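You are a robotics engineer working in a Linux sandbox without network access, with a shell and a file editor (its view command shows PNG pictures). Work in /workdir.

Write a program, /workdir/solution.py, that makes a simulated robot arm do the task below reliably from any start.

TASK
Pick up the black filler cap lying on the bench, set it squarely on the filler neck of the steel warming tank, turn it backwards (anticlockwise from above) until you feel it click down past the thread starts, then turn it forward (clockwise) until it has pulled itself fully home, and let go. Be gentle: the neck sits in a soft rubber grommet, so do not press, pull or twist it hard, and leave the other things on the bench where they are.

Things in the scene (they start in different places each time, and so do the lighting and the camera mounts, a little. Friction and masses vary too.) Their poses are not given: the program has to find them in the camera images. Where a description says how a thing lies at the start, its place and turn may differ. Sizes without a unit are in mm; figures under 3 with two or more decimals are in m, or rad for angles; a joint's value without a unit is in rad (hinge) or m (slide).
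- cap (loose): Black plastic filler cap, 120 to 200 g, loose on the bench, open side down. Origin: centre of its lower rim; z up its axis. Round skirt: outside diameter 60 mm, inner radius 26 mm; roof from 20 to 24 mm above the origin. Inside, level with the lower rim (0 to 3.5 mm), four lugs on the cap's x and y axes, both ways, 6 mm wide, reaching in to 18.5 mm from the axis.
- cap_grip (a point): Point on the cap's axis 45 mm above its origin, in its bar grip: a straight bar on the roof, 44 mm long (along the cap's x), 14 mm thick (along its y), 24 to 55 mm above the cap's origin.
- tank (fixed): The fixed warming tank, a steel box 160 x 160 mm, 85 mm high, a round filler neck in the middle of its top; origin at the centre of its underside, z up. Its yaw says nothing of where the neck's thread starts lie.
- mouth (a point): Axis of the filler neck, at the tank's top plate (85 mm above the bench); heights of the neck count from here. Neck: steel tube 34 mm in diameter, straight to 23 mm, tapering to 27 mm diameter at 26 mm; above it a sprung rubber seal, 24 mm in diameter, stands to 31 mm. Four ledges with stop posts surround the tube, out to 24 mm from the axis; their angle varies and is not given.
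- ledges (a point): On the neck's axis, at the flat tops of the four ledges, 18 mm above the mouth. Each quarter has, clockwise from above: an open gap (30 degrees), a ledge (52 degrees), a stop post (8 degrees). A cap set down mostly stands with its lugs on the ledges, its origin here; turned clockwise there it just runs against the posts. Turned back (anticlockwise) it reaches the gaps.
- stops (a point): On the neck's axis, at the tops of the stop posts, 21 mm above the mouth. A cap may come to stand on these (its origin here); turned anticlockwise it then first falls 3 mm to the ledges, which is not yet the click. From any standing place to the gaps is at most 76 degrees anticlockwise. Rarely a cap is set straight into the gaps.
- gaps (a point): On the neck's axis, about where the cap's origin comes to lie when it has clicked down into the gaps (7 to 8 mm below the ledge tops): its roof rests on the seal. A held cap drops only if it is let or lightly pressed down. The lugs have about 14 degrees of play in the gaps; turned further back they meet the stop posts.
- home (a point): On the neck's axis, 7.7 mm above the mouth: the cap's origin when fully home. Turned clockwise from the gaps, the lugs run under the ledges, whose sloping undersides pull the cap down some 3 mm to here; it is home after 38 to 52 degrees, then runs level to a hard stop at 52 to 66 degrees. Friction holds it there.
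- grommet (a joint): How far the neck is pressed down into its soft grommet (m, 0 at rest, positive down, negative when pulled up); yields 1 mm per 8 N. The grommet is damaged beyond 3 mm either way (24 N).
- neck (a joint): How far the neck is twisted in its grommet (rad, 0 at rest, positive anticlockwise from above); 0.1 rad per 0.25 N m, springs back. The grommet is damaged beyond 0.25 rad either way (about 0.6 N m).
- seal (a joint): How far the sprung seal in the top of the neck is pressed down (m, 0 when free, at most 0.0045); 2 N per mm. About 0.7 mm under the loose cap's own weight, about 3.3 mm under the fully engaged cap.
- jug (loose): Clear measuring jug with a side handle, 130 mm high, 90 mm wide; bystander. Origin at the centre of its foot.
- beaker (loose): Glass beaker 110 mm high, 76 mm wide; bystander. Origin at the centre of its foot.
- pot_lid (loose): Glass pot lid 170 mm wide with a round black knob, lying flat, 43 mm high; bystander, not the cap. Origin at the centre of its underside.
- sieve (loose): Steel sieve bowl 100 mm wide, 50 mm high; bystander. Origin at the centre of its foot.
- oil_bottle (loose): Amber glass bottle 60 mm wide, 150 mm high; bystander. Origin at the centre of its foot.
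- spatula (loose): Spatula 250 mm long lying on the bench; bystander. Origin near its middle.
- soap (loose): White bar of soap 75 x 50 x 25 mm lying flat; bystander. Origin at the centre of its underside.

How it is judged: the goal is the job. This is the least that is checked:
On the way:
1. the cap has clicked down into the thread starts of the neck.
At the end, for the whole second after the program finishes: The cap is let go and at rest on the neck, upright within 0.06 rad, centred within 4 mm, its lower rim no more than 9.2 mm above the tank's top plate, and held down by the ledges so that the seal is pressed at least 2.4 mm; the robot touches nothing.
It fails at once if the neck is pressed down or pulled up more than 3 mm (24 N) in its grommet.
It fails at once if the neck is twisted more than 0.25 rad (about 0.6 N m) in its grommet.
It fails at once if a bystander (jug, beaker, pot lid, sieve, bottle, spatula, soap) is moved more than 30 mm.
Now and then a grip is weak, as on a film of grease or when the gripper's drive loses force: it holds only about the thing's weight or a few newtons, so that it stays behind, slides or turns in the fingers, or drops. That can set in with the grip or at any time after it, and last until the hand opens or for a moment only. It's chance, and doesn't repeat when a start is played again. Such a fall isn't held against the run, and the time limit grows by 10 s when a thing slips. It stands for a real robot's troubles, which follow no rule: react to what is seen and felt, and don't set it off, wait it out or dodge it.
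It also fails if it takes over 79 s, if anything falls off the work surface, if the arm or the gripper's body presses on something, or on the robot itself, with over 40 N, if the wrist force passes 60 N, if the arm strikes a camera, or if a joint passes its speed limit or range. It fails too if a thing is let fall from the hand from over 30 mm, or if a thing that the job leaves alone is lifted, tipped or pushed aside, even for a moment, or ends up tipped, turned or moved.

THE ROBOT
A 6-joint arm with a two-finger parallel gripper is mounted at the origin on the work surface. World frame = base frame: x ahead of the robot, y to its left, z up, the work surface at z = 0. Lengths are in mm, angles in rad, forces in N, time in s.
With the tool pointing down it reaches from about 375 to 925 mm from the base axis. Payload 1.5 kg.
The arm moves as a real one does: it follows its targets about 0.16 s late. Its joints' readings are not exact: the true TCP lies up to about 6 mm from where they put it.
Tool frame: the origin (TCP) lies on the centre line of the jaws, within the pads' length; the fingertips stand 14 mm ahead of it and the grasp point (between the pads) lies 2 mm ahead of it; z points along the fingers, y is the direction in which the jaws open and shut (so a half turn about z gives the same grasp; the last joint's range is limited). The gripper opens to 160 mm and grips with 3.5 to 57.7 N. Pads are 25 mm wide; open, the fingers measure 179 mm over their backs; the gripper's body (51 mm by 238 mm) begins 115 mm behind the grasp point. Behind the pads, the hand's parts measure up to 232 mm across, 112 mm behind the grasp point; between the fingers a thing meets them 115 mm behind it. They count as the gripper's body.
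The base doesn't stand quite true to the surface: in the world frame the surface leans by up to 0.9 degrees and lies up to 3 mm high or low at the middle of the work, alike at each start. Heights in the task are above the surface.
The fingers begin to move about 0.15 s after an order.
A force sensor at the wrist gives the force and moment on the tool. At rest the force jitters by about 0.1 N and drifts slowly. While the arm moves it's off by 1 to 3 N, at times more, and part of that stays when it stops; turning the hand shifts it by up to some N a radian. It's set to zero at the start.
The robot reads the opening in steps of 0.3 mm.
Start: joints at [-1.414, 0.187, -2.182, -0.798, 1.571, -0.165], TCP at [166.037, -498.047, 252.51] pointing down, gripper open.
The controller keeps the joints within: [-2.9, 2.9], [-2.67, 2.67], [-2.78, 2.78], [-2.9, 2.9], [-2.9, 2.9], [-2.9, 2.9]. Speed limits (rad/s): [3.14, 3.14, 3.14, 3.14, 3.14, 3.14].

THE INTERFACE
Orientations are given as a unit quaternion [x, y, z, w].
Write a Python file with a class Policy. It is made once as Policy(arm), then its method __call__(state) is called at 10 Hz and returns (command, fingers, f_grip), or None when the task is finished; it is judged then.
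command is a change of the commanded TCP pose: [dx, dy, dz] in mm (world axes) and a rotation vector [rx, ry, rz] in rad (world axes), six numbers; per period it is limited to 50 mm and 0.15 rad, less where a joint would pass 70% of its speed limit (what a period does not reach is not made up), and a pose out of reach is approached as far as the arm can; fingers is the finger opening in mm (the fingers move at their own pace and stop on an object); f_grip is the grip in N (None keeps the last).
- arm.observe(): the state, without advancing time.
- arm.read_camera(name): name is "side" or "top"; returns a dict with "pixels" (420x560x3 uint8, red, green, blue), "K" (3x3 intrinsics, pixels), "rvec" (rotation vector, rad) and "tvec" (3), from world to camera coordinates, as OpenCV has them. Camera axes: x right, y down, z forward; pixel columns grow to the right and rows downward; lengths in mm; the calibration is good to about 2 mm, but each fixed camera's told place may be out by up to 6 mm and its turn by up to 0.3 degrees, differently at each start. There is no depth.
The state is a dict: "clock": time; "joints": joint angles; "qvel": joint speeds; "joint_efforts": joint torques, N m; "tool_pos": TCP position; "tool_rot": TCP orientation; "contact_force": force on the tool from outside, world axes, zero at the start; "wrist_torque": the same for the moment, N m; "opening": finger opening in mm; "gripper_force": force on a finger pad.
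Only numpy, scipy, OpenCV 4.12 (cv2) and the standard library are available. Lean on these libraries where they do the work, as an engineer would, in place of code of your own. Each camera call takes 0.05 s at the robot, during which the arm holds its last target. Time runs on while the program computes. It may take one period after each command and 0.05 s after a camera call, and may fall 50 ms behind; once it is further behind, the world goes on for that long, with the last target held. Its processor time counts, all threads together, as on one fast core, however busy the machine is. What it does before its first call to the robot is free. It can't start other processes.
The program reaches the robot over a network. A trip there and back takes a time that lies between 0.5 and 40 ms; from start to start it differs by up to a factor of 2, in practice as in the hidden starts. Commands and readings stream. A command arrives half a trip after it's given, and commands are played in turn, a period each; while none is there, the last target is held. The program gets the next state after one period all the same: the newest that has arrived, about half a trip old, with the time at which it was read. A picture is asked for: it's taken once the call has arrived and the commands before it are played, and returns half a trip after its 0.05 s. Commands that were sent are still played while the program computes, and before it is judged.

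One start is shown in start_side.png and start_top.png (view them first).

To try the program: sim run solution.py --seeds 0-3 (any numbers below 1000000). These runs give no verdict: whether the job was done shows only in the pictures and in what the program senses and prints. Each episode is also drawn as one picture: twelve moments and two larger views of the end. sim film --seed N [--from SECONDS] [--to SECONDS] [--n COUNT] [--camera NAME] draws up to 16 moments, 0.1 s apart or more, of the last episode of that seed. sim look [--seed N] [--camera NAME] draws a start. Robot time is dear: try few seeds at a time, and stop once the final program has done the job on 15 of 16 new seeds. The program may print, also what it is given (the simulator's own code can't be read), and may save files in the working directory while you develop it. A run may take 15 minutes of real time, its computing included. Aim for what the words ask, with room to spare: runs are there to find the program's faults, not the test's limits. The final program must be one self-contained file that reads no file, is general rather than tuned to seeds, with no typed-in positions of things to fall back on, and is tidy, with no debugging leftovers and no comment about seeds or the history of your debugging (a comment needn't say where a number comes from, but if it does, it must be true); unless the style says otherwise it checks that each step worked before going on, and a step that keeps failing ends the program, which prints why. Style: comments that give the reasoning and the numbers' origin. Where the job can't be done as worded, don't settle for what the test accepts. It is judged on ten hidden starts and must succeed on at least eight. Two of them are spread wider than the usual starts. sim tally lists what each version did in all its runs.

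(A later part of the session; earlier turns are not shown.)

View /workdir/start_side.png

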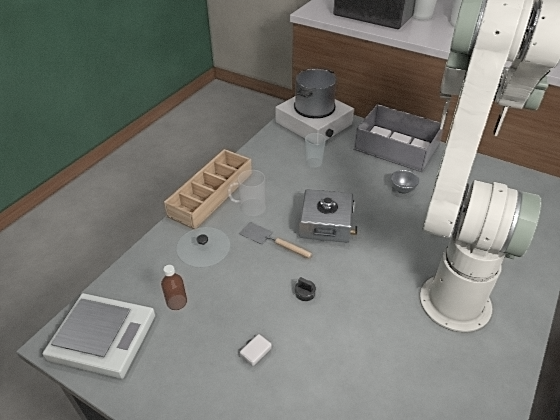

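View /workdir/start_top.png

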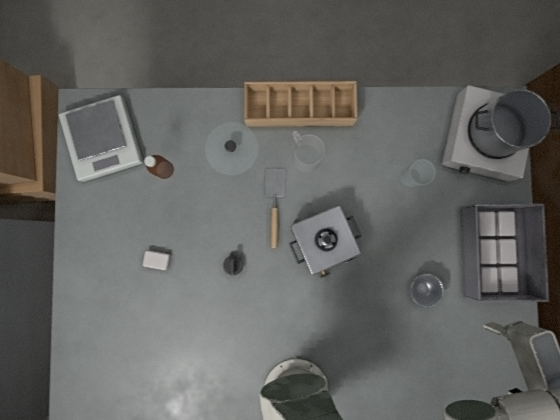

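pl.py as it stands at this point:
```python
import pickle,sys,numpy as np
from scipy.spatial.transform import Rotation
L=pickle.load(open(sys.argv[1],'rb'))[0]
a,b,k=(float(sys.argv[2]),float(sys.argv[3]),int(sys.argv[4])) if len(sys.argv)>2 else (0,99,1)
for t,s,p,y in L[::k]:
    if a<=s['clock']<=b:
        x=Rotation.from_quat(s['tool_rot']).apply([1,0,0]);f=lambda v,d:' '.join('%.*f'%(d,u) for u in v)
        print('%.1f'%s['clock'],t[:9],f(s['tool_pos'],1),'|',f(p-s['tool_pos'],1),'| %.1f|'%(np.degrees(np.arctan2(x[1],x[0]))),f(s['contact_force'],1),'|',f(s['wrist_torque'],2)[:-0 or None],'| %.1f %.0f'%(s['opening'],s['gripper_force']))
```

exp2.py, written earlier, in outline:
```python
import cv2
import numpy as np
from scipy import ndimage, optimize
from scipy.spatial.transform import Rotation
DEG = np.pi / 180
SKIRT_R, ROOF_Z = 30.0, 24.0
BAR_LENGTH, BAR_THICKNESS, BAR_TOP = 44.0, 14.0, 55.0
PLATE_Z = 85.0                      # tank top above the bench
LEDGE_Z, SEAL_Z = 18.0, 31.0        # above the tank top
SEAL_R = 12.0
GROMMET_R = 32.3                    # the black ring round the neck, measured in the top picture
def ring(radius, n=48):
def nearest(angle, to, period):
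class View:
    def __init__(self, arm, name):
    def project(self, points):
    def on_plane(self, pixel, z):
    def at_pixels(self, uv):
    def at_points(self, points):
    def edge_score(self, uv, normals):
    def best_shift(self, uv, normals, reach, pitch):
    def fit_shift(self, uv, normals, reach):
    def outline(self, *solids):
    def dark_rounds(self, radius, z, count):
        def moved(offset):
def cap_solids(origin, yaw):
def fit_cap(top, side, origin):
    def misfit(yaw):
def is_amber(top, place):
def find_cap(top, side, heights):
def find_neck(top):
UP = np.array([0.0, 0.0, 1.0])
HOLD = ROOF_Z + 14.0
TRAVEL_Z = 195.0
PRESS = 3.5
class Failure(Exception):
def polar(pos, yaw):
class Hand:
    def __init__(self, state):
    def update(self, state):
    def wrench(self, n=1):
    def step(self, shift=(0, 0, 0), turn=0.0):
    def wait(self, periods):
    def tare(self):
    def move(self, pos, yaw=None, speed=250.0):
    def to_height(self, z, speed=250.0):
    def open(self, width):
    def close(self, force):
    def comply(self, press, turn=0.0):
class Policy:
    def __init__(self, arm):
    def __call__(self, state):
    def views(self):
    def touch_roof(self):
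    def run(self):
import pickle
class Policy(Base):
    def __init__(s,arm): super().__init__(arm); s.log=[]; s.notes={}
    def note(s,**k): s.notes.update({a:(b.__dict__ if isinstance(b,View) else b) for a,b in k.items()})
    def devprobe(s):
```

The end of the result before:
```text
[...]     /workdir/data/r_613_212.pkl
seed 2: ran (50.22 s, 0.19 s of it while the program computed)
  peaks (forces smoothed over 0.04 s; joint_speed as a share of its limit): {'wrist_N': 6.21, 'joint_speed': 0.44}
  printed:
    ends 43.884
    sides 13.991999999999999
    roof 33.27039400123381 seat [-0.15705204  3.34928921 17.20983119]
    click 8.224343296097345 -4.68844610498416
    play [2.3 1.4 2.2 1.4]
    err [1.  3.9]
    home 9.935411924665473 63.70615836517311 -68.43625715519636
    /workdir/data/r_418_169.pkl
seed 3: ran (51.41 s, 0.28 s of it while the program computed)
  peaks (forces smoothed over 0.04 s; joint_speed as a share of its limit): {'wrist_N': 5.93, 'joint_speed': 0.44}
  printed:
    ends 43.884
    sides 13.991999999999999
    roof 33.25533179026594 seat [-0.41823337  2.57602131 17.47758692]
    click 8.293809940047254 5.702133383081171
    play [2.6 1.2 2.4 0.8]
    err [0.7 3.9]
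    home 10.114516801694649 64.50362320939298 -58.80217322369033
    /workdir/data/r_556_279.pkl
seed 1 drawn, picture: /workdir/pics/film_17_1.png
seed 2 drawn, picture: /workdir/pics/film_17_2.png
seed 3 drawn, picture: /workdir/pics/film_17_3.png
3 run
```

```bash
cd /workdir; python3 pl.py data/r_613_212.pkl 14 20 2;  python3 pl.py data/r_613_212.pkl 26 50 2 | grep -v probe; echo;  python3 pl.py data/r_556_279.pkl 26 50 2 | grep -E 'back|fwd'
```

View /workdir/pics/film_17_1.png

```text
14.0 away 426.8 214.5 194.4 | -0.9 2.7 -16.6 | 77.3| -3.7 9.4 -0.1 | 0.10 0.07 0.12 | 28.0 0
14.2 away 428.0 217.3 184.5 | -2.1 -0.1 -50.2 | 77.0| -3.7 8.7 1.9 | 0.02 0.04 0.13 | 28.0 0
14.4 away 428.5 217.4 146.6 | -2.6 -0.2 -61.8 | 77.0| -3.6 9.6 0.9 | 0.00 0.03 0.12 | 28.0 0
14.6 away 427.9 217.2 96.6 | -2.1 0.0 -44.2 | 77.0| -3.0 9.6 -0.2 | 0.03 0.01 0.12 | 28.0 0
14.8 touch 426.1 216.6 57.8 | -0.2 0.6 -9.8 | 77.0| -3.1 9.2 -1.4 | 0.04 -0.00 0.13 | 28.0 0
15.0 touch 426.0 216.6 47.3 | -0.2 0.6 0.7 | 77.0| -3.6 8.5 -0.0 | 0.02 0.02 0.12 | 28.0 0
15.2 touch 426.8 217.3 48.3 | -1.0 -0.1 -0.3 | 77.0| -3.7 8.7 -0.0 | 0.03 0.02 0.13 | 28.0 0
15.4 touch 426.0 217.3 48.2 | -0.2 -0.1 -0.2 | 77.1| -3.4 8.9 -0.1 | 0.03 0.03 0.13 | 28.0 0
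15.6 touch 425.8 217.3 48.1 | 0.0 -0.1 -1.1 | 77.1| 0.1 0.1 0.1 | -0.00 -0.00 -0.01 | 28.0 0
15.8 touch 425.5 217.2 47.0 | 0.4 0.0 -1.0 | 77.1| 0.1 0.4 -0.0 | -0.01 0.00 -0.01 | 28.0 0
16.0 touch 425.2 217.1 45.8 | 0.7 0.1 -0.8 | 77.1| -0.1 -0.1 0.2 | 0.01 0.00 -0.00 | 28.0 0
16.2 touch 425.0 217.0 44.7 | 0.9 0.2 -0.7 | 77.1| -0.2 -0.1 0.1 | 0.00 -0.00 -0.00 | 28.0 0
16.4 touch 425.1 217.0 43.7 | 0.8 0.2 -0.7 | 77.1| -0.1 -0.0 0.4 | 0.00 -0.00 -0.01 | 28.0 0
16.6 touch 425.3 217.1 42.8 | 0.6 0.1 -0.8 | 77.1| -0.1 0.1 0.2 | 0.00 0.00 0.00 | 28.0 0
16.8 touch 425.4 217.1 41.8 | 0.5 0.1 -0.8 | 77.1| -0.2 0.3 0.3 | 0.01 0.01 -0.00 | 28.0 0
17.0 touch 425.4 217.1 40.8 | 0.5 0.1 -0.8 | 77.1| -0.1 0.0 0.3 | -0.00 0.00 -0.01 | 28.0 0
17.2 touch 425.4 217.1 39.8 | 0.5 0.1 -0.8 | 77.1| -0.2 0.5 0.2 | -0.00 0.00 -0.01 | 28.0 0
17.4 touch 425.4 217.1 38.8 | 0.5 0.1 -0.8 | 77.1| -0.1 0.1 -0.1 | -0.00 -0.01 -0.01 | 28.0 0
17.6 touch 425.4 217.1 37.8 | 0.5 0.1 -0.8 | 77.1| -0.2 0.3 0.3 | 0.00 -0.01 -0.01 | 28.0 0
17.8 touch 425.4 217.1 36.8 | 0.5 0.1 -0.8 | 77.1| 0.1 0.3 0.4 | 0.01 -0.00 -0.00 | 28.0 0
18.0 touch 425.4 217.1 35.8 | 0.5 0.1 -0.8 | 77.1| -0.0 0.3 0.2 | 0.01 0.01 0.01 | 28.0 0
18.2 touch 425.4 217.1 34.8 | 0.5 0.1 -0.8 | 77.1| -0.0 0.2 0.1 | 0.00 -0.00 0.01 | 28.0 0
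18.4 touch 425.4 217.1 33.8 | 0.5 0.1 -0.8 | 77.1| 0.2 -0.2 0.4 | 0.00 0.00 0.01 | 28.0 0
18.6 touch 425.4 217.1 32.8 | 0.5 0.1 -0.8 | 77.1| -0.0 0.2 0.4 | -0.00 0.03 0.00 | 28.0 0
18.8 touch 426.0 217.3 32.7 | -0.2 -0.1 0.8 | 77.1| -2.5 -0.8 8.9 | -0.23 0.80 -0.01 | 28.0 4
19.0 touch 425.8 217.2 32.8 | 0.1 -0.0 0.7 | 77.1| 0.5 -0.0 0.8 | 0.05 -0.12 0.01 | 28.0 0
19.2 grasp 425.5 217.1 32.9 | 0.4 0.1 0.7 | 77.1| 0.0 -0.1 0.0 | 0.00 -0.00 0.01 | 28.0 0
19.4 grasp 425.6 217.2 33.1 | 0.2 0.1 0.5 | 77.1| 0.5 0.0 -0.5 | 0.03 -0.09 -0.01 | 14.0 35
19.6 lift 425.4 217.1 33.1 | 0.5 0.1 19.3 | 77.1| 0.5 0.1 -1.4 | 0.03 -0.08 -0.01 | 14.0 35
19.8 lift 423.6 216.6 45.0 | 2.2 0.7 55.2 | 77.1| 1.1 -0.6 -3.0 | 0.02 -0.02 -0.00 | 14.0 35
26.1 sweep 615.1 -220.6 155.3 | 0.4 0.1 0.4 | -27.9| 0.0 -0.2 -1.6 | 0.00 0.00 -0.00 | 14.0 35
26.3 sweep 615.1 -220.6 155.3 | 0.4 0.1 0.5 | -27.8| 0.0 -0.1 -1.5 | 0.01 0.01 -0.01 | 14.0 35
26.5 sweep 615.0 -220.6 155.3 | 0.5 0.1 0.5 | -27.8| 0.1 0.0 -1.5 | 0.01 0.01 -0.01 | 14.0 35
26.7 seat 615.1 -220.6 155.3 | 0.5 0.0 -0.5 | -27.8| -0.0 0.1 -0.2 | -0.01 -0.00 0.01 | 14.0 35
26.9 seat 615.2 -220.7 154.9 | 0.3 0.1 -1.0 | -27.8| -0.2 0.1 0.2 | -0.01 -0.00 0.01 | 14.0 35
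27.1 seat 615.1 -220.6 153.7 | 0.5 0.1 -0.8 | -27.8| -0.0 0.1 0.2 | -0.01 0.00 0.01 | 14.0 35
27.3 seat 615.1 -220.6 152.7 | 0.5 0.1 -0.8 | -27.8| -0.0 -0.0 0.1 | -0.02 -0.01 -0.01 | 14.0 35
27.5 seat 615.1 -220.6 151.8 | 0.5 0.1 -0.8 | -27.8| -0.1 -0.1 0.1 | 0.01 0.00 0.01 | 14.0 35
27.7 seat 615.1 -220.6 150.8 | 0.5 0.1 -0.7 | -27.8| -0.2 0.2 0.1 | 0.00 -0.00 0.01 | 14.0 35
27.9 seat 615.1 -220.6 149.9 | 0.5 0.1 -0.7 | -27.8| -0.3 0.2 0.0 | -0.01 -0.01 0.01 | 14.0 35
28.1 seat 615.1 -220.6 149.0 | 0.5 0.1 -0.7 | -27.8| 0.1 0.2 0.3 | -0.00 0.00 0.02 | 14.0 35
28.3 seat 615.1 -220.6 148.0 | 0.5 0.1 -0.7 | -27.8| 0.3 0.0 0.1 | -0.00 0.01 0.01 | 14.0 35
28.5 seat 615.0 -220.7 147.1 | 0.5 0.2 -0.7 | -27.8| 0.2 -0.2 0.4 | -0.01 -0.01 0.01 | 14.0 35
28.7 seat 615.0 -220.7 146.2 | 0.5 0.2 -0.7 | -27.8| -0.1 -0.0 0.2 | -0.01 0.00 0.01 | 14.0 35
28.9 seat 615.0 -220.8 145.2 | 0.5 0.2 -0.8 | -27.8| -0.1 0.1 -0.1 | -0.01 -0.00 0.02 | 14.0 35
29.1 seat 615.0 -220.7 144.3 | 0.5 0.2 -0.8 | -27.8| 0.2 0.4 -0.1 | 0.01 -0.01 0.01 | 14.0 35
29.3 seat 615.1 -220.7 143.3 | 0.5 0.2 -0.8 | -27.8| -0.0 0.2 0.3 | 0.04 -0.00 0.00 | 14.0 35
29.5 seat 615.4 -220.6 142.7 | 0.2 0.2 -0.7 | -27.8| 0.1 0.8 1.3 | 0.17 -0.05 -0.00 | 14.0 35
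29.7 seat 615.6 -220.5 142.1 | 0.1 0.3 -0.4 | -27.8| 0.4 1.2 2.6 | 0.29 -0.13 0.01 | 14.0 35
29.9 seat 615.6 -220.5 141.9 | 0.2 0.6 -0.2 | -27.8| 0.5 1.3 3.5 | 0.43 -0.18 0.01 | 14.0 35
30.1 seat 615.6 -220.4 141.8 | 0.3 0.9 -0.0 | -27.9| 0.5 1.5 3.8 | 0.45 -0.25 0.01 | 14.0 35
30.3 seat 615.7 -220.0 141.5 | 0.5 0.6 0.2 | -27.8| 0.8 1.5 3.4 | 0.38 -0.31 -0.01 | 14.0 35
30.5 seat 615.7 -219.6 141.3 | 0.7 0.5 0.3 | -27.8| 0.9 1.4 2.8 | 0.36 -0.29 0.02 | 14.0 35
30.7 seat 615.7 -219.3 141.2 | 0.9 0.4 0.4 | -27.8| 1.0 1.4 3.2 | 0.30 -0.28 -0.00 | 14.0 35
30.9 seat 615.7 -219.2 141.0 | 1.0 0.4 0.5 | -27.8| 0.9 0.8 3.6 | 0.22 -0.27 -0.00 | 14.0 35
31.1 seat 615.9 -219.1 141.0 | 0.9 0.5 0.6 | -27.8| 0.2 0.8 3.5 | 0.21 -0.11 0.02 | 14.0 35
31.3 seat 615.9 -219.0 140.9 | 0.9 0.4 0.6 | -27.8| 0.2 0.7 3.1 | 0.12 -0.11 0.00 | 14.0 35
31.5 seat 615.4 -218.3 140.1 | 1.5 -0.1 0.6 | -27.8| 0.3 0.4 0.6 | 0.13 -0.08 -0.00 | 14.0 35
31.7 seat 615.7 -218.5 139.8 | 1.2 0.0 -0.1 | -27.8| -0.3 0.3 0.1 | 0.07 -0.02 0.00 | 14.0 35
31.9 seat 616.2 -218.6 139.3 | 0.7 0.2 -0.6 | -27.8| -0.1 0.4 0.1 | 0.02 -0.01 0.00 | 14.0 35
32.1 seat 616.5 -218.7 138.7 | 0.4 0.3 -0.9 | -27.8| -0.2 0.2 -0.2 | -0.00 0.01 -0.00 | 14.0 35
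32.3 seat 616.7 -218.8 137.9 | 0.1 0.3 -1.0 | -27.8| -0.7 0.0 0.3 | 0.02 0.05 0.00 | 14.0 35
32.5 seat 616.7 -218.7 137.0 | 0.1 0.3 -1.0 | -27.8| -0.4 0.2 0.2 | -0.01 0.00 0.00 | 14.0 35
32.7 seat 616.8 -218.8 136.4 | -0.1 0.4 -0.6 | -27.8| -1.4 0.7 2.9 | 0.10 0.23 0.00 | 14.0 35
32.9 seat 616.8 -218.8 136.2 | -0.4 0.5 -0.2 | -27.8| -1.6 0.7 4.8 | 0.13 0.31 0.01 | 14.0 35
33.1 seat 616.7 -218.7 136.1 | -0.2 0.4 -0.0 | -27.8| -0.5 0.2 4.7 | -0.07 -0.04 0.00 | 14.0 35
33.3 back 616.7 -218.7 136.1 | -0.1 0.3 0.2 | -27.8| -0.0 -0.0 4.5 | -0.10 -0.13 -0.00 | 14.0 35
33.5 back 616.6 -218.7 136.1 | 0.1 0.2 0.5 | -26.9| -0.4 0.0 6.2 | -0.13 -0.11 -0.02 | 14.0 35
33.7 back 616.4 -218.7 136.1 | 0.4 0.0 1.1 | -24.6| 0.3 -0.0 7.2 | -0.17 -0.14 -0.01 | 14.0 35
33.9 back 616.0 -218.5 136.1 | 1.0 -0.3 1.5 | -22.0| -0.2 -0.6 6.2 | -0.23 -0.18 -0.03 | 14.0 35
34.1 back 615.7 -218.4 136.2 | 1.3 -0.6 1.6 | -19.4| -0.4 -0.5 3.9 | -0.26 -0.09 -0.01 | 14.0 35
34.3 back 615.8 -218.4 136.4 | 1.2 -0.7 1.3 | -16.7| -0.6 -0.9 2.9 | -0.20 0.03 -0.03 | 14.0 35
34.5 back 616.0 -218.3 136.6 | 0.9 -0.8 0.9 | -14.1| 0.0 -0.3 2.2 | -0.14 0.02 0.00 | 14.0 35
34.7 back 616.0 -218.5 136.6 | 0.9 -0.6 0.6 | -11.5| -0.2 -0.2 1.3 | -0.05 -0.02 -0.01 | 14.0 35
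34.9 back 616.3 -218.6 136.7 | 0.7 -0.5 -0.1 | -9.1| 0.1 0.3 0.8 | 0.07 -0.05 -0.01 | 14.0 35
35.1 back 616.5 -218.7 136.6 | 0.4 -0.2 -0.6 | -8.4| -0.4 0.8 1.3 | 0.24 0.07 0.01 | 14.0 35
35.3 back 616.9 -218.8 136.2 | -0.2 0.2 -0.4 | -8.2| -0.8 1.9 3.1 | 0.48 0.21 0.00 | 14.0 35
35.5 back 617.3 -218.8 136.3 | -0.4 0.6 -0.4 | -6.3| 0.1 2.0 3.0 | 0.57 -0.07 -0.02 | 14.0 35
35.7 back 617.2 -218.8 136.2 | -0.1 1.0 -0.4 | -3.8| 0.9 2.4 3.8 | 0.61 -0.35 -0.02 | 14.0 35
35.9 back 617.1 -218.7 136.0 | 0.3 1.3 -0.1 | -1.2| 0.8 2.2 4.4 | 0.60 -0.37 -0.01 | 14.0 35
36.1 back 616.8 -218.5 135.7 | 0.7 1.2 0.1 | 1.4| 0.6 1.1 1.6 | 0.25 -0.19 0.01 | 14.0 35
36.3 back 615.6 -217.9 134.3 | 1.8 0.6 0.5 | 3.9| 0.3 -0.0 0.1 | -0.01 -0.04 0.00 | 14.0 35
36.5 back 616.1 -217.5 133.9 | 1.3 0.1 -0.1 | 4.6| 0.2 -0.0 -0.2 | -0.01 -0.02 -0.01 | 14.0 35
36.7 back 616.6 -217.4 133.3 | 0.9 0.1 -0.5 | 4.7| -0.0 -0.1 -0.1 | -0.01 0.00 -0.00 | 14.0 35
36.9 back 616.9 -217.4 132.5 | 0.6 0.1 -0.7 | 4.7| -0.3 -0.2 0.1 | -0.01 -0.01 -0.00 | 14.0 35
37.1 back 617.1 -217.5 131.7 | 0.3 0.2 -0.8 | 4.7| -0.2 0.1 0.1 | -0.01 -0.01 0.00 | 14.0 35
37.3 back 617.3 -217.6 131.0 | 0.1 0.2 -1.0 | 4.7| -0.2 0.4 0.2 | 0.01 -0.00 -0.00 | 14.0 35
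37.5 back 617.1 -217.5 129.9 | 0.3 0.2 -0.8 | 4.7| 0.0 0.2 0.3 | 0.01 0.00 0.01 | 14.0 35
37.7 back 617.1 -217.5 129.0 | 0.3 0.2 -0.9 | 4.7| -0.1 0.6 0.8 | 0.03 0.07 0.02 | 14.0 35
37.9 back 617.2 -217.5 128.3 | 0.1 0.3 -0.4 | 4.7| -0.8 0.6 2.3 | 0.09 0.16 0.01 | 14.0 35
42.7 fwd 616.8 -218.5 128.1 | 0.2 1.6 -0.2 | 4.6| -1.5 2.3 3.1 | 0.54 0.40 -0.04 | 14.0 35
42.9 fwd 616.7 -218.4 128.0 | 0.1 1.5 -0.2 | 3.3| -1.0 0.6 2.6 | 0.07 0.20 -0.00 | 14.0 35
43.1 fwd 616.7 -218.1 128.0 | 0.1 1.2 -0.2 | -0.4| -1.0 0.3 2.5 | -0.03 0.08 0.02 | 14.0 35
43.3 fwd 616.7 -218.0 127.9 | 0.0 1.1 -0.2 | -4.3| -0.8 0.4 2.6 | 0.03 0.08 0.01 | 14.0 35
43.5 fwd 616.8 -217.9 127.9 | -0.0 1.0 -0.3 | -8.3| -0.7 0.4 2.8 | 0.06 0.05 0.01 | 14.0 35
43.7 fwd 616.8 -217.9 127.9 | -0.0 1.0 -0.3 | -12.3| -0.2 0.4 3.1 | 0.06 0.04 0.02 | 14.0 35
43.9 fwd 616.8 -217.9 127.9 | -0.0 1.0 -0.3 | -16.3| -0.3 0.0 3.0 | 0.06 0.01 0.01 | 14.0 35
44.1 fwd 616.8 -217.8 127.9 | -0.0 1.1 -0.3 | -20.3| -0.4 0.4 2.9 | 0.06 -0.01 0.01 | 14.0 35
44.3 fwd 616.7 -217.8 127.8 | 0.1 1.0 -0.3 | -24.3| -0.2 0.5 2.0 | 0.07 -0.01 0.04 | 14.0 35
44.5 fwd 616.5 -217.6 127.6 | 0.2 0.9 -0.2 | -28.3| -0.3 0.5 1.8 | 0.05 0.05 0.03 | 14.0 35
44.7 fwd 616.4 -217.5 127.4 | 0.3 0.8 -0.2 | -32.3| -0.8 0.5 1.3 | 0.07 0.06 0.05 | 14.0 35
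44.9 fwd 616.3 -217.4 127.1 | 0.3 0.8 -0.1 | -36.3| -0.4 0.4 1.4 | 0.07 0.08 0.07 | 14.0 35
45.1 fwd 616.2 -217.3 126.8 | 0.4 0.7 -0.1 | -40.3| -0.7 0.7 1.4 | 0.07 0.07 0.09 | 14.0 35
45.3 fwd 616.1 -217.3 126.5 | 0.5 0.6 -0.3 | -43.4| 0.2 0.1 0.8 | -0.04 0.00 0.07 | 14.0 35
45.5 fwd 616.1 -217.2 126.2 | 0.3 0.5 -0.2 | -45.1| -1.0 -0.2 2.0 | -0.11 0.14 0.06 | 14.0 35
45.7 fwd 616.2 -217.2 126.0 | 0.1 0.4 -0.0 | -46.5| -1.1 -0.7 3.2 | -0.15 0.23 0.06 | 14.0 35
45.9 fwd 616.2 -217.1 126.0 | 0.1 0.1 0.1 | -47.9| -0.8 -0.6 3.6 | -0.29 0.09 0.05 | 14.0 35
46.1 fwd 616.2 -217.1 126.0 | 0.1 -0.2 0.1 | -49.3| -0.2 -0.8 3.2 | -0.31 0.05 0.05 | 14.0 35
46.3 fwd 616.2 -217.0 126.0 | -0.0 -0.4 0.2 | -50.6| -0.8 -0.7 3.3 | -0.30 0.06 0.05 | 14.0 35
46.5 fwd 616.2 -217.0 125.9 | 0.0 -0.7 0.3 | -52.0| -0.2 -0.8 3.8 | -0.29 -0.03 0.04 | 14.0 35
46.7 fwd 616.1 -217.0 125.9 | 0.3 -0.6 0.5 | -53.5| 0.6 -0.4 3.5 | -0.11 -0.22 0.05 | 14.0 35
46.9 fwd 616.0 -217.1 125.8 | 0.6 -0.6 0.7 | -54.9| 1.4 0.1 4.3 | -0.06 -0.36 0.05 | 14.0 35
47.1 fwd 616.0 -217.1 125.8 | 0.8 -0.4 0.9 | -56.3| 0.6 1.1 4.4 | 0.17 -0.23 0.08 | 14.0 35
47.3 fwd 616.1 -217.1 125.8 | 0.8 -0.2 1.2 | -57.7| 0.1 1.7 4.5 | 0.34 -0.10 0.11 | 14.0 35
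47.5 fwd 616.1 -217.1 125.8 | 0.8 0.2 1.4 | -59.1| 0.3 2.0 4.6 | 0.46 -0.11 0.17 | 14.0 35
47.7 rel 616.0 -217.1 126.0 | 1.2 0.4 1.3 | -60.5| 1.4 1.9 2.5 | 0.42 -0.38 0.22 | 14.0 35
47.9 rel 616.0 -217.1 126.2 | 1.4 0.6 1.0 | -60.8| 1.3 1.7 1.1 | 0.38 -0.40 0.22 | 14.0 35
48.1 rel 616.1 -217.0 126.3 | 1.4 0.7 0.8 | -59.1| 0.1 0.8 1.0 | 0.24 -0.10 0.16 | 14.0 35
48.3 rel 616.2 -217.0 126.3 | 1.3 0.7 0.8 | -57.2| -0.5 0.6 0.8 | 0.10 0.05 0.08 | 14.0 35
48.5 rel 616.2 -216.9 126.3 | 1.3 0.7 0.8 | -56.6| -1.0 0.2 0.9 | -0.07 0.24 0.07 | 14.0 35
48.7 rel 617.7 -216.8 127.4 | -0.2 0.5 -0.3 | -56.6| -0.1 -0.2 1.9 | -0.00 -0.03 0.02 | 34.7 0
48.9 rel 617.5 -216.7 127.3 | -0.0 0.4 16.8 | -56.5| 0.2 -0.2 1.8 | -0.01 -0.02 0.02 | 40.1 0
49.1 rel 615.8 -215.8 137.3 | 1.7 -0.5 40.8 | -56.5| 0.5 -0.6 0.3 | -0.00 -0.01 0.01 | 40.1 0
49.3 rel 617.7 -216.8 170.4 | -0.2 0.5 24.6 | -56.5| 0.1 -0.6 2.0 | 0.01 0.01 0.02 | 40.1 0

32.8 back 551.2 -272.7 135.7 | 0.4 0.3 0.8 | 12.2| 0.6 -0.7 5.9 | -0.14 -0.31 -0.02 | 14.0 35
33.0 back 550.9 -272.4 135.7 | 0.9 -0.1 1.1 | 14.2| 0.4 -0.7 5.9 | -0.13 -0.32 -0.04 | 14.0 35
33.2 back 550.8 -272.1 135.7 | 1.2 -0.4 1.4 | 16.7| 0.6 -0.2 4.5 | -0.06 -0.34 -0.03 | 14.0 35
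33.4 back 550.9 -272.1 135.8 | 1.2 -0.5 1.4 | 19.3| 0.6 -0.4 3.5 | 0.01 -0.21 -0.02 | 14.0 35
33.6 back 551.0 -272.3 135.9 | 1.2 -0.3 1.2 | 21.9| 0.4 0.0 2.8 | -0.04 -0.12 -0.01 | 14.0 35
33.8 back 551.1 -272.5 136.1 | 1.1 -0.2 0.8 | 24.5| 0.3 -0.1 1.9 | -0.10 -0.10 -0.03 | 14.0 35
34.0 back 551.2 -272.5 136.1 | 1.0 -0.2 0.4 | 27.0| 0.1 -0.4 1.5 | -0.09 -0.05 -0.01 | 14.0 35
34.2 back 551.5 -272.5 136.2 | 0.8 -0.2 0.0 | 27.7| 0.2 0.2 1.4 | -0.02 0.03 0.01 | 14.0 35
34.4 back 551.8 -272.6 135.9 | 0.3 0.0 0.1 | 27.8| -0.6 0.4 2.7 | 0.11 0.15 0.01 | 14.0 35
34.6 back 552.1 -272.8 135.9 | -0.0 0.2 0.0 | 28.7| 0.1 0.1 2.9 | 0.06 0.00 -0.01 | 14.0 35
34.8 back 552.2 -272.9 135.9 | -0.0 0.3 -0.1 | 31.0| 0.4 0.3 3.2 | 0.02 -0.11 -0.02 | 14.0 35
35.0 back 552.3 -272.9 135.8 | 0.0 0.3 0.0 | 33.6| 0.3 0.2 3.3 | 0.00 -0.12 -0.03 | 14.0 35
35.2 back 552.3 -272.9 135.7 | 0.1 0.3 0.2 | 36.2| 0.3 -0.5 3.7 | -0.00 -0.14 -0.01 | 14.0 35
35.4 back 552.3 -272.8 135.7 | 0.1 0.2 0.3 | 38.8| 0.4 0.2 4.3 | -0.02 -0.14 -0.02 | 14.0 35
35.6 back 552.2 -272.8 135.7 | 0.4 0.2 0.5 | 41.4| 0.0 -0.4 4.4 | -0.08 -0.19 -0.03 | 14.0 35
35.8 back 552.0 -272.8 135.5 | 0.7 0.0 0.8 | 44.0| 0.7 -0.4 4.9 | -0.14 -0.18 -0.03 | 14.0 35
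36.0 back 551.6 -272.6 135.1 | 1.2 -0.3 1.4 | 46.6| 0.4 -0.4 3.6 | -0.24 -0.08 0.00 | 14.0 35
36.2 back 551.1 -271.9 134.3 | 1.8 -0.9 1.2 | 49.1| 0.0 -0.1 0.7 | -0.03 -0.03 -0.01 | 14.0 35
36.4 back 551.9 -272.5 134.8 | 0.9 -0.3 -0.3 | 49.8| -0.1 0.1 0.0 | -0.01 -0.00 -0.01 | 14.0 35
36.6 back 552.3 -272.7 134.1 | 0.6 -0.1 -0.5 | 49.9| -0.1 0.5 0.2 | 0.00 -0.01 -0.01 | 14.0 35
36.8 back 552.6 -272.8 133.3 | 0.3 0.0 -0.7 | 49.9| -0.1 0.3 -0.0 | 0.01 -0.01 0.00 | 14.0 35
37.0 back 552.8 -272.9 132.5 | 0.1 0.2 -0.9 | 49.9| -0.2 0.3 0.3 | 0.07 0.03 0.01 | 14.0 35
37.2 back 552.6 -272.9 131.5 | 0.2 0.1 -0.8 | 49.9| 0.1 0.4 -0.1 | 0.02 -0.00 -0.01 | 14.0 35
37.4 back 552.5 -272.8 130.4 | 0.4 0.0 -0.6 | 49.9| 0.2 0.4 0.3 | 0.00 -0.01 -0.01 | 14.0 35
37.6 back 552.4 -272.8 129.5 | 0.4 0.0 -0.6 | 49.9| 0.1 0.1 -0.0 | 0.00 -0.01 -0.01 | 14.0 35
37.8 back 552.5 -272.8 128.6 | 0.3 0.1 -0.4 | 49.9| -0.4 0.4 1.1 | 0.08 0.10 -0.01 | 14.0 35
38.0 back 552.5 -272.8 128.0 | 0.1 0.2 -0.1 | 49.9| -0.9 0.6 1.9 | 0.14 0.18 0.01 | 14.0 35
38.2 back 552.5 -272.8 127.7 | 0.1 0.2 -0.0 | 49.9| -0.4 0.5 2.2 | 0.10 0.13 0.00 | 14.0 35
38.4 back 552.4 -272.7 127.5 | 0.1 0.2 0.0 | 49.9| -0.4 0.5 2.7 | 0.05 0.04 0.00 | 14.0 35
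43.4 fwd 552.8 -273.0 127.9 | -0.4 0.7 -0.4 | 49.6| -0.5 0.2 2.3 | 0.15 0.11 0.01 | 14.0 35
43.6 fwd 552.4 -273.0 127.6 | -0.0 0.6 -0.2 | 46.7| 0.4 -0.2 2.5 | -0.04 0.01 0.02 | 14.0 35
43.8 fwd 552.3 -273.0 127.4 | 0.0 0.6 -0.0 | 42.8| -1.1 0.1 3.0 | 0.02 0.17 0.01 | 14.0 35
44.0 fwd 552.2 -273.0 127.3 | -0.0 0.6 -0.0 | 38.9| -0.7 0.0 3.0 | -0.01 0.17 0.01 | 14.0 35
44.2 fwd 552.1 -272.9 127.3 | -0.0 0.5 -0.0 | 34.9| -1.0 0.0 2.8 | 0.00 0.18 0.00 | 14.0 35
44.4 fwd 552.0 -272.8 127.2 | -0.1 0.5 0.0 | 30.9| -0.6 0.0 3.0 | 0.01 0.17 0.00 | 14.0 35
44.6 fwd 552.0 -272.8 127.2 | -0.1 0.4 0.1 | 26.9| -0.8 0.0 3.3 | 0.02 0.16 0.02 | 14.0 35
44.8 fwd 551.9 -272.7 127.1 | -0.1 0.3 0.2 | 22.9| 0.2 0.1 2.9 | 0.02 0.12 0.02 | 14.0 35
45.0 fwd 551.8 -272.5 127.0 | -0.1 0.2 0.3 | 18.9| -0.5 0.1 3.0 | 0.04 0.07 0.03 | 14.0 35
45.2 fwd 551.7 -272.3 126.8 | 0.0 0.0 0.3 | 14.9| 0.3 0.2 2.1 | 0.10 0.02 0.04 | 14.0 35
45.4 fwd 551.7 -272.0 126.7 | 0.1 -0.1 0.3 | 10.9| 0.3 0.6 1.7 | 0.15 -0.06 0.05 | 14.0 35
45.6 fwd 551.7 -271.8 126.5 | 0.2 -0.2 -0.0 | 6.9| 0.2 0.7 0.9 | 0.19 -0.15 0.07 | 14.0 35
45.8 fwd 551.7 -271.7 126.1 | 0.3 -0.1 0.1 | 3.8| 0.7 1.0 1.5 | 0.24 -0.11 0.06 | 14.0 35
46.0 fwd 551.7 -271.8 125.8 | 0.3 0.2 0.2 | 2.1| 0.2 1.3 2.3 | 0.37 -0.04 0.04 | 14.0 35
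46.2 fwd 551.7 -271.9 125.7 | 0.4 0.6 0.2 | 0.7| 0.3 1.4 2.5 | 0.38 -0.12 0.06 | 14.0 35
46.4 fwd 551.7 -271.9 125.7 | 0.5 0.8 0.2 | -0.7| 0.4 1.3 3.0 | 0.32 -0.13 0.05 | 14.0 35
46.6 fwd 551.7 -271.9 125.6 | 0.6 0.8 0.3 | -2.1| 0.4 0.2 3.1 | 0.10 -0.10 0.04 | 14.0 35
46.8 fwd 551.7 -271.8 125.6 | 0.6 0.7 0.4 | -3.5| 0.0 -0.2 3.6 | -0.02 -0.06 0.04 | 14.0 35
47.0 fwd 551.7 -271.8 125.6 | 0.5 0.5 0.4 | -4.9| -0.5 -0.5 3.4 | -0.15 0.04 0.03 | 14.0 35
47.2 fwd 551.7 -271.7 125.6 | 0.4 0.3 0.5 | -6.3| -0.3 -1.0 3.3 | -0.23 0.10 0.03 | 14.0 35
47.4 fwd 551.8 -271.6 125.5 | 0.3 -0.0 0.6 | -7.7| -0.4 -0.9 3.6 | -0.31 0.06 0.05 | 14.0 35
47.6 fwd 551.8 -271.4 125.5 | 0.3 -0.4 0.8 | -9.1| -0.5 -1.3 4.1 | -0.30 0.02 0.06 | 14.0 35
47.8 fwd 551.8 -271.2 125.5 | 0.3 -0.8 1.0 | -10.4| -0.0 -1.0 4.3 | -0.26 -0.09 0.09 | 14.0 35
48.0 fwd 551.9 -271.1 125.5 | 0.5 -1.1 1.2 | -11.8| 0.6 -0.9 4.0 | -0.29 -0.28 0.13 | 14.0 35
48.2 fwd 551.9 -271.1 125.6 | 0.7 -1.1 1.2 | -13.2| 1.3 -0.0 3.4 | -0.07 -0.30 0.18 | 14.0 35
```

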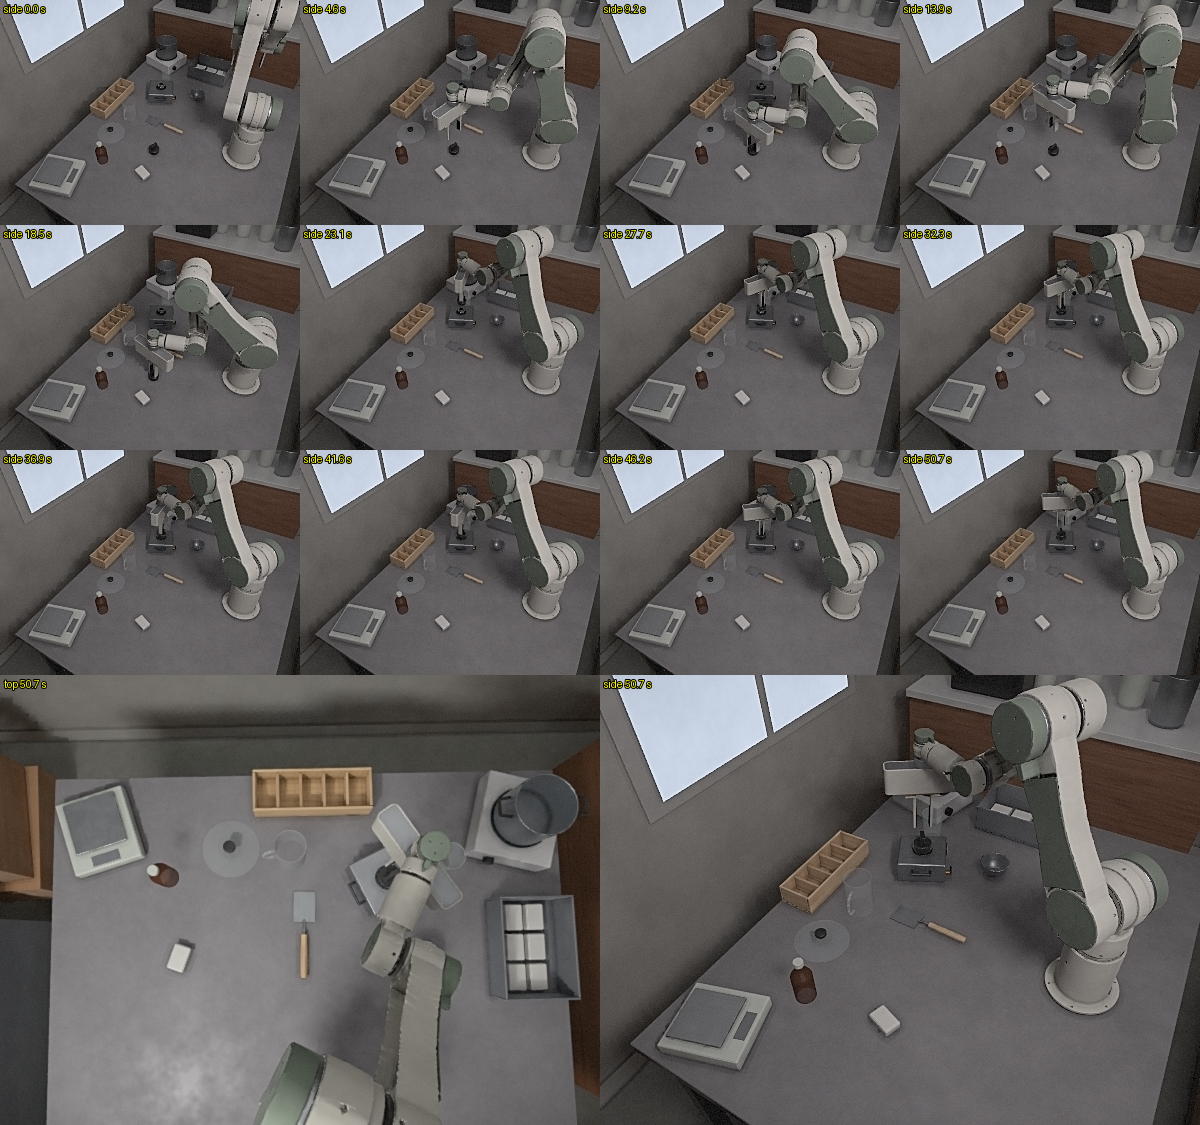

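```bash
cd /workdir; cat > a2.py <<'E'
import pickle,glob
from exp2 import *
np.set_printoptions(precision=1,suppress=True)
def V(d): v=View.__new__(View);v.__dict__=d;return v
def crop(v,uv):
    c=np.round(uv.mean(0)).astype(int)-30
    im=cv2.resize((v.rgb[c[1]:c[1]+60,c[0]:c[0]+60,::-1]*1.8).clip(0,255).astype(np.uint8),None,fx=6,fy=6,interpolation=cv2.INTER_CUBIC)
    for p in uv: cv2.circle(im,tuple(((p-c+.5)*6).astype(int)),1,(0,0,255),-1)
    return im
T=[]
for f in sorted(glob.glob('data/r_*.pkl')):
    L,N=pickle.load(open(f,'rb'))
    true=np.mean([s['tool_pos'] for t,s,_,_ in L if t=='fwd'],0)
    u=lambda p:p[:2]/np.linalg.norm(p[:2])
    print(f,'fwd-aim',(true-N['aim'])[:2],'probe-aim',(N['centre']-N['aim'])[:2],'p2-seen',N['p2']-N['seen'],'p1-p2',N['p1']-N['p2'],'10du',10*(u(N['cap'])-u(N['mouth'])),(N['cap']-N['mouth']))
    s0,s3=V(N['side']),V(N['side3'])
    o=s0.outline(N['mouth']+ring(GROMMET_R),N['mouth']+SEAL_Z*UP+ring(SEAL_R));sc,sh=s0.fit_shift(*o,7)
    org=N['mouth']*[1,1,0]+(N['p3'][2]-N['roof'])*UP
    uv,n=s3.outline(cap_solids(org,0)[0]);k=n[:,1]>-0.75;sc2,sh2=s3.fit_shift(uv[k]+sh,n[k],5)
    e=org-s3.on_plane(s3.project(org)+sh2,org[2]);print('   side',round(sc,2),round(sc2,2),sh,'probe-est',(N['centre']-N['p3']-e)[:2],(true-N['p3']-e)[:2])
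    T.append(np.hstack([crop(s0,o[0]+sh),crop(s3,uv[k]+sh+sh2),crop(V(N['top3']),V(N['top3']).project(org+ring(30,8)))]))
cv2.imwrite('z.png',np.vstack(T))
E
python3 a2.py
```

View /workdir/z.png

```text
data/r_418_169.pkl fwd-aim [0.3 3.6] probe-aim [1.  3.9] p2-seen [-8.8 -0.3 49.5] p1-p2 [0.1 0.  0.3] 10du [0.3 6.6] [ 74.7 317.2 -85. ]
   side 0.55 0.65 [-1.5  1.3] probe-est [ 0.4 -1.8] [-0.3 -2.1]
data/r_556_279.pkl fwd-aim [0.3 3.2] probe-aim [0.7 3.9] p2-seen [-5.   4.  49.4] p1-p2 [0.4 0.  0.6] 10du [0.7 7. ] [-43.6 414.8 -85. ]
   side 0.54 0.71 [ 0.2 -0.2] probe-est [ 1.8 -1.8] [ 1.3 -2.5]
data/r_613_212.pkl fwd-aim [0.9 3. ] probe-aim [0.5 3.5] p2-seen [ 1.6 -8.1 49.8] p1-p2 [0.  0.  0.2] 10du [-0.5  7.8] [-188.   429.7  -85. ]
   side 0.47 0.66 [ 0.1 -0.6] probe-est [ 0.6 -4.8] [ 0.9 -5.3]
```

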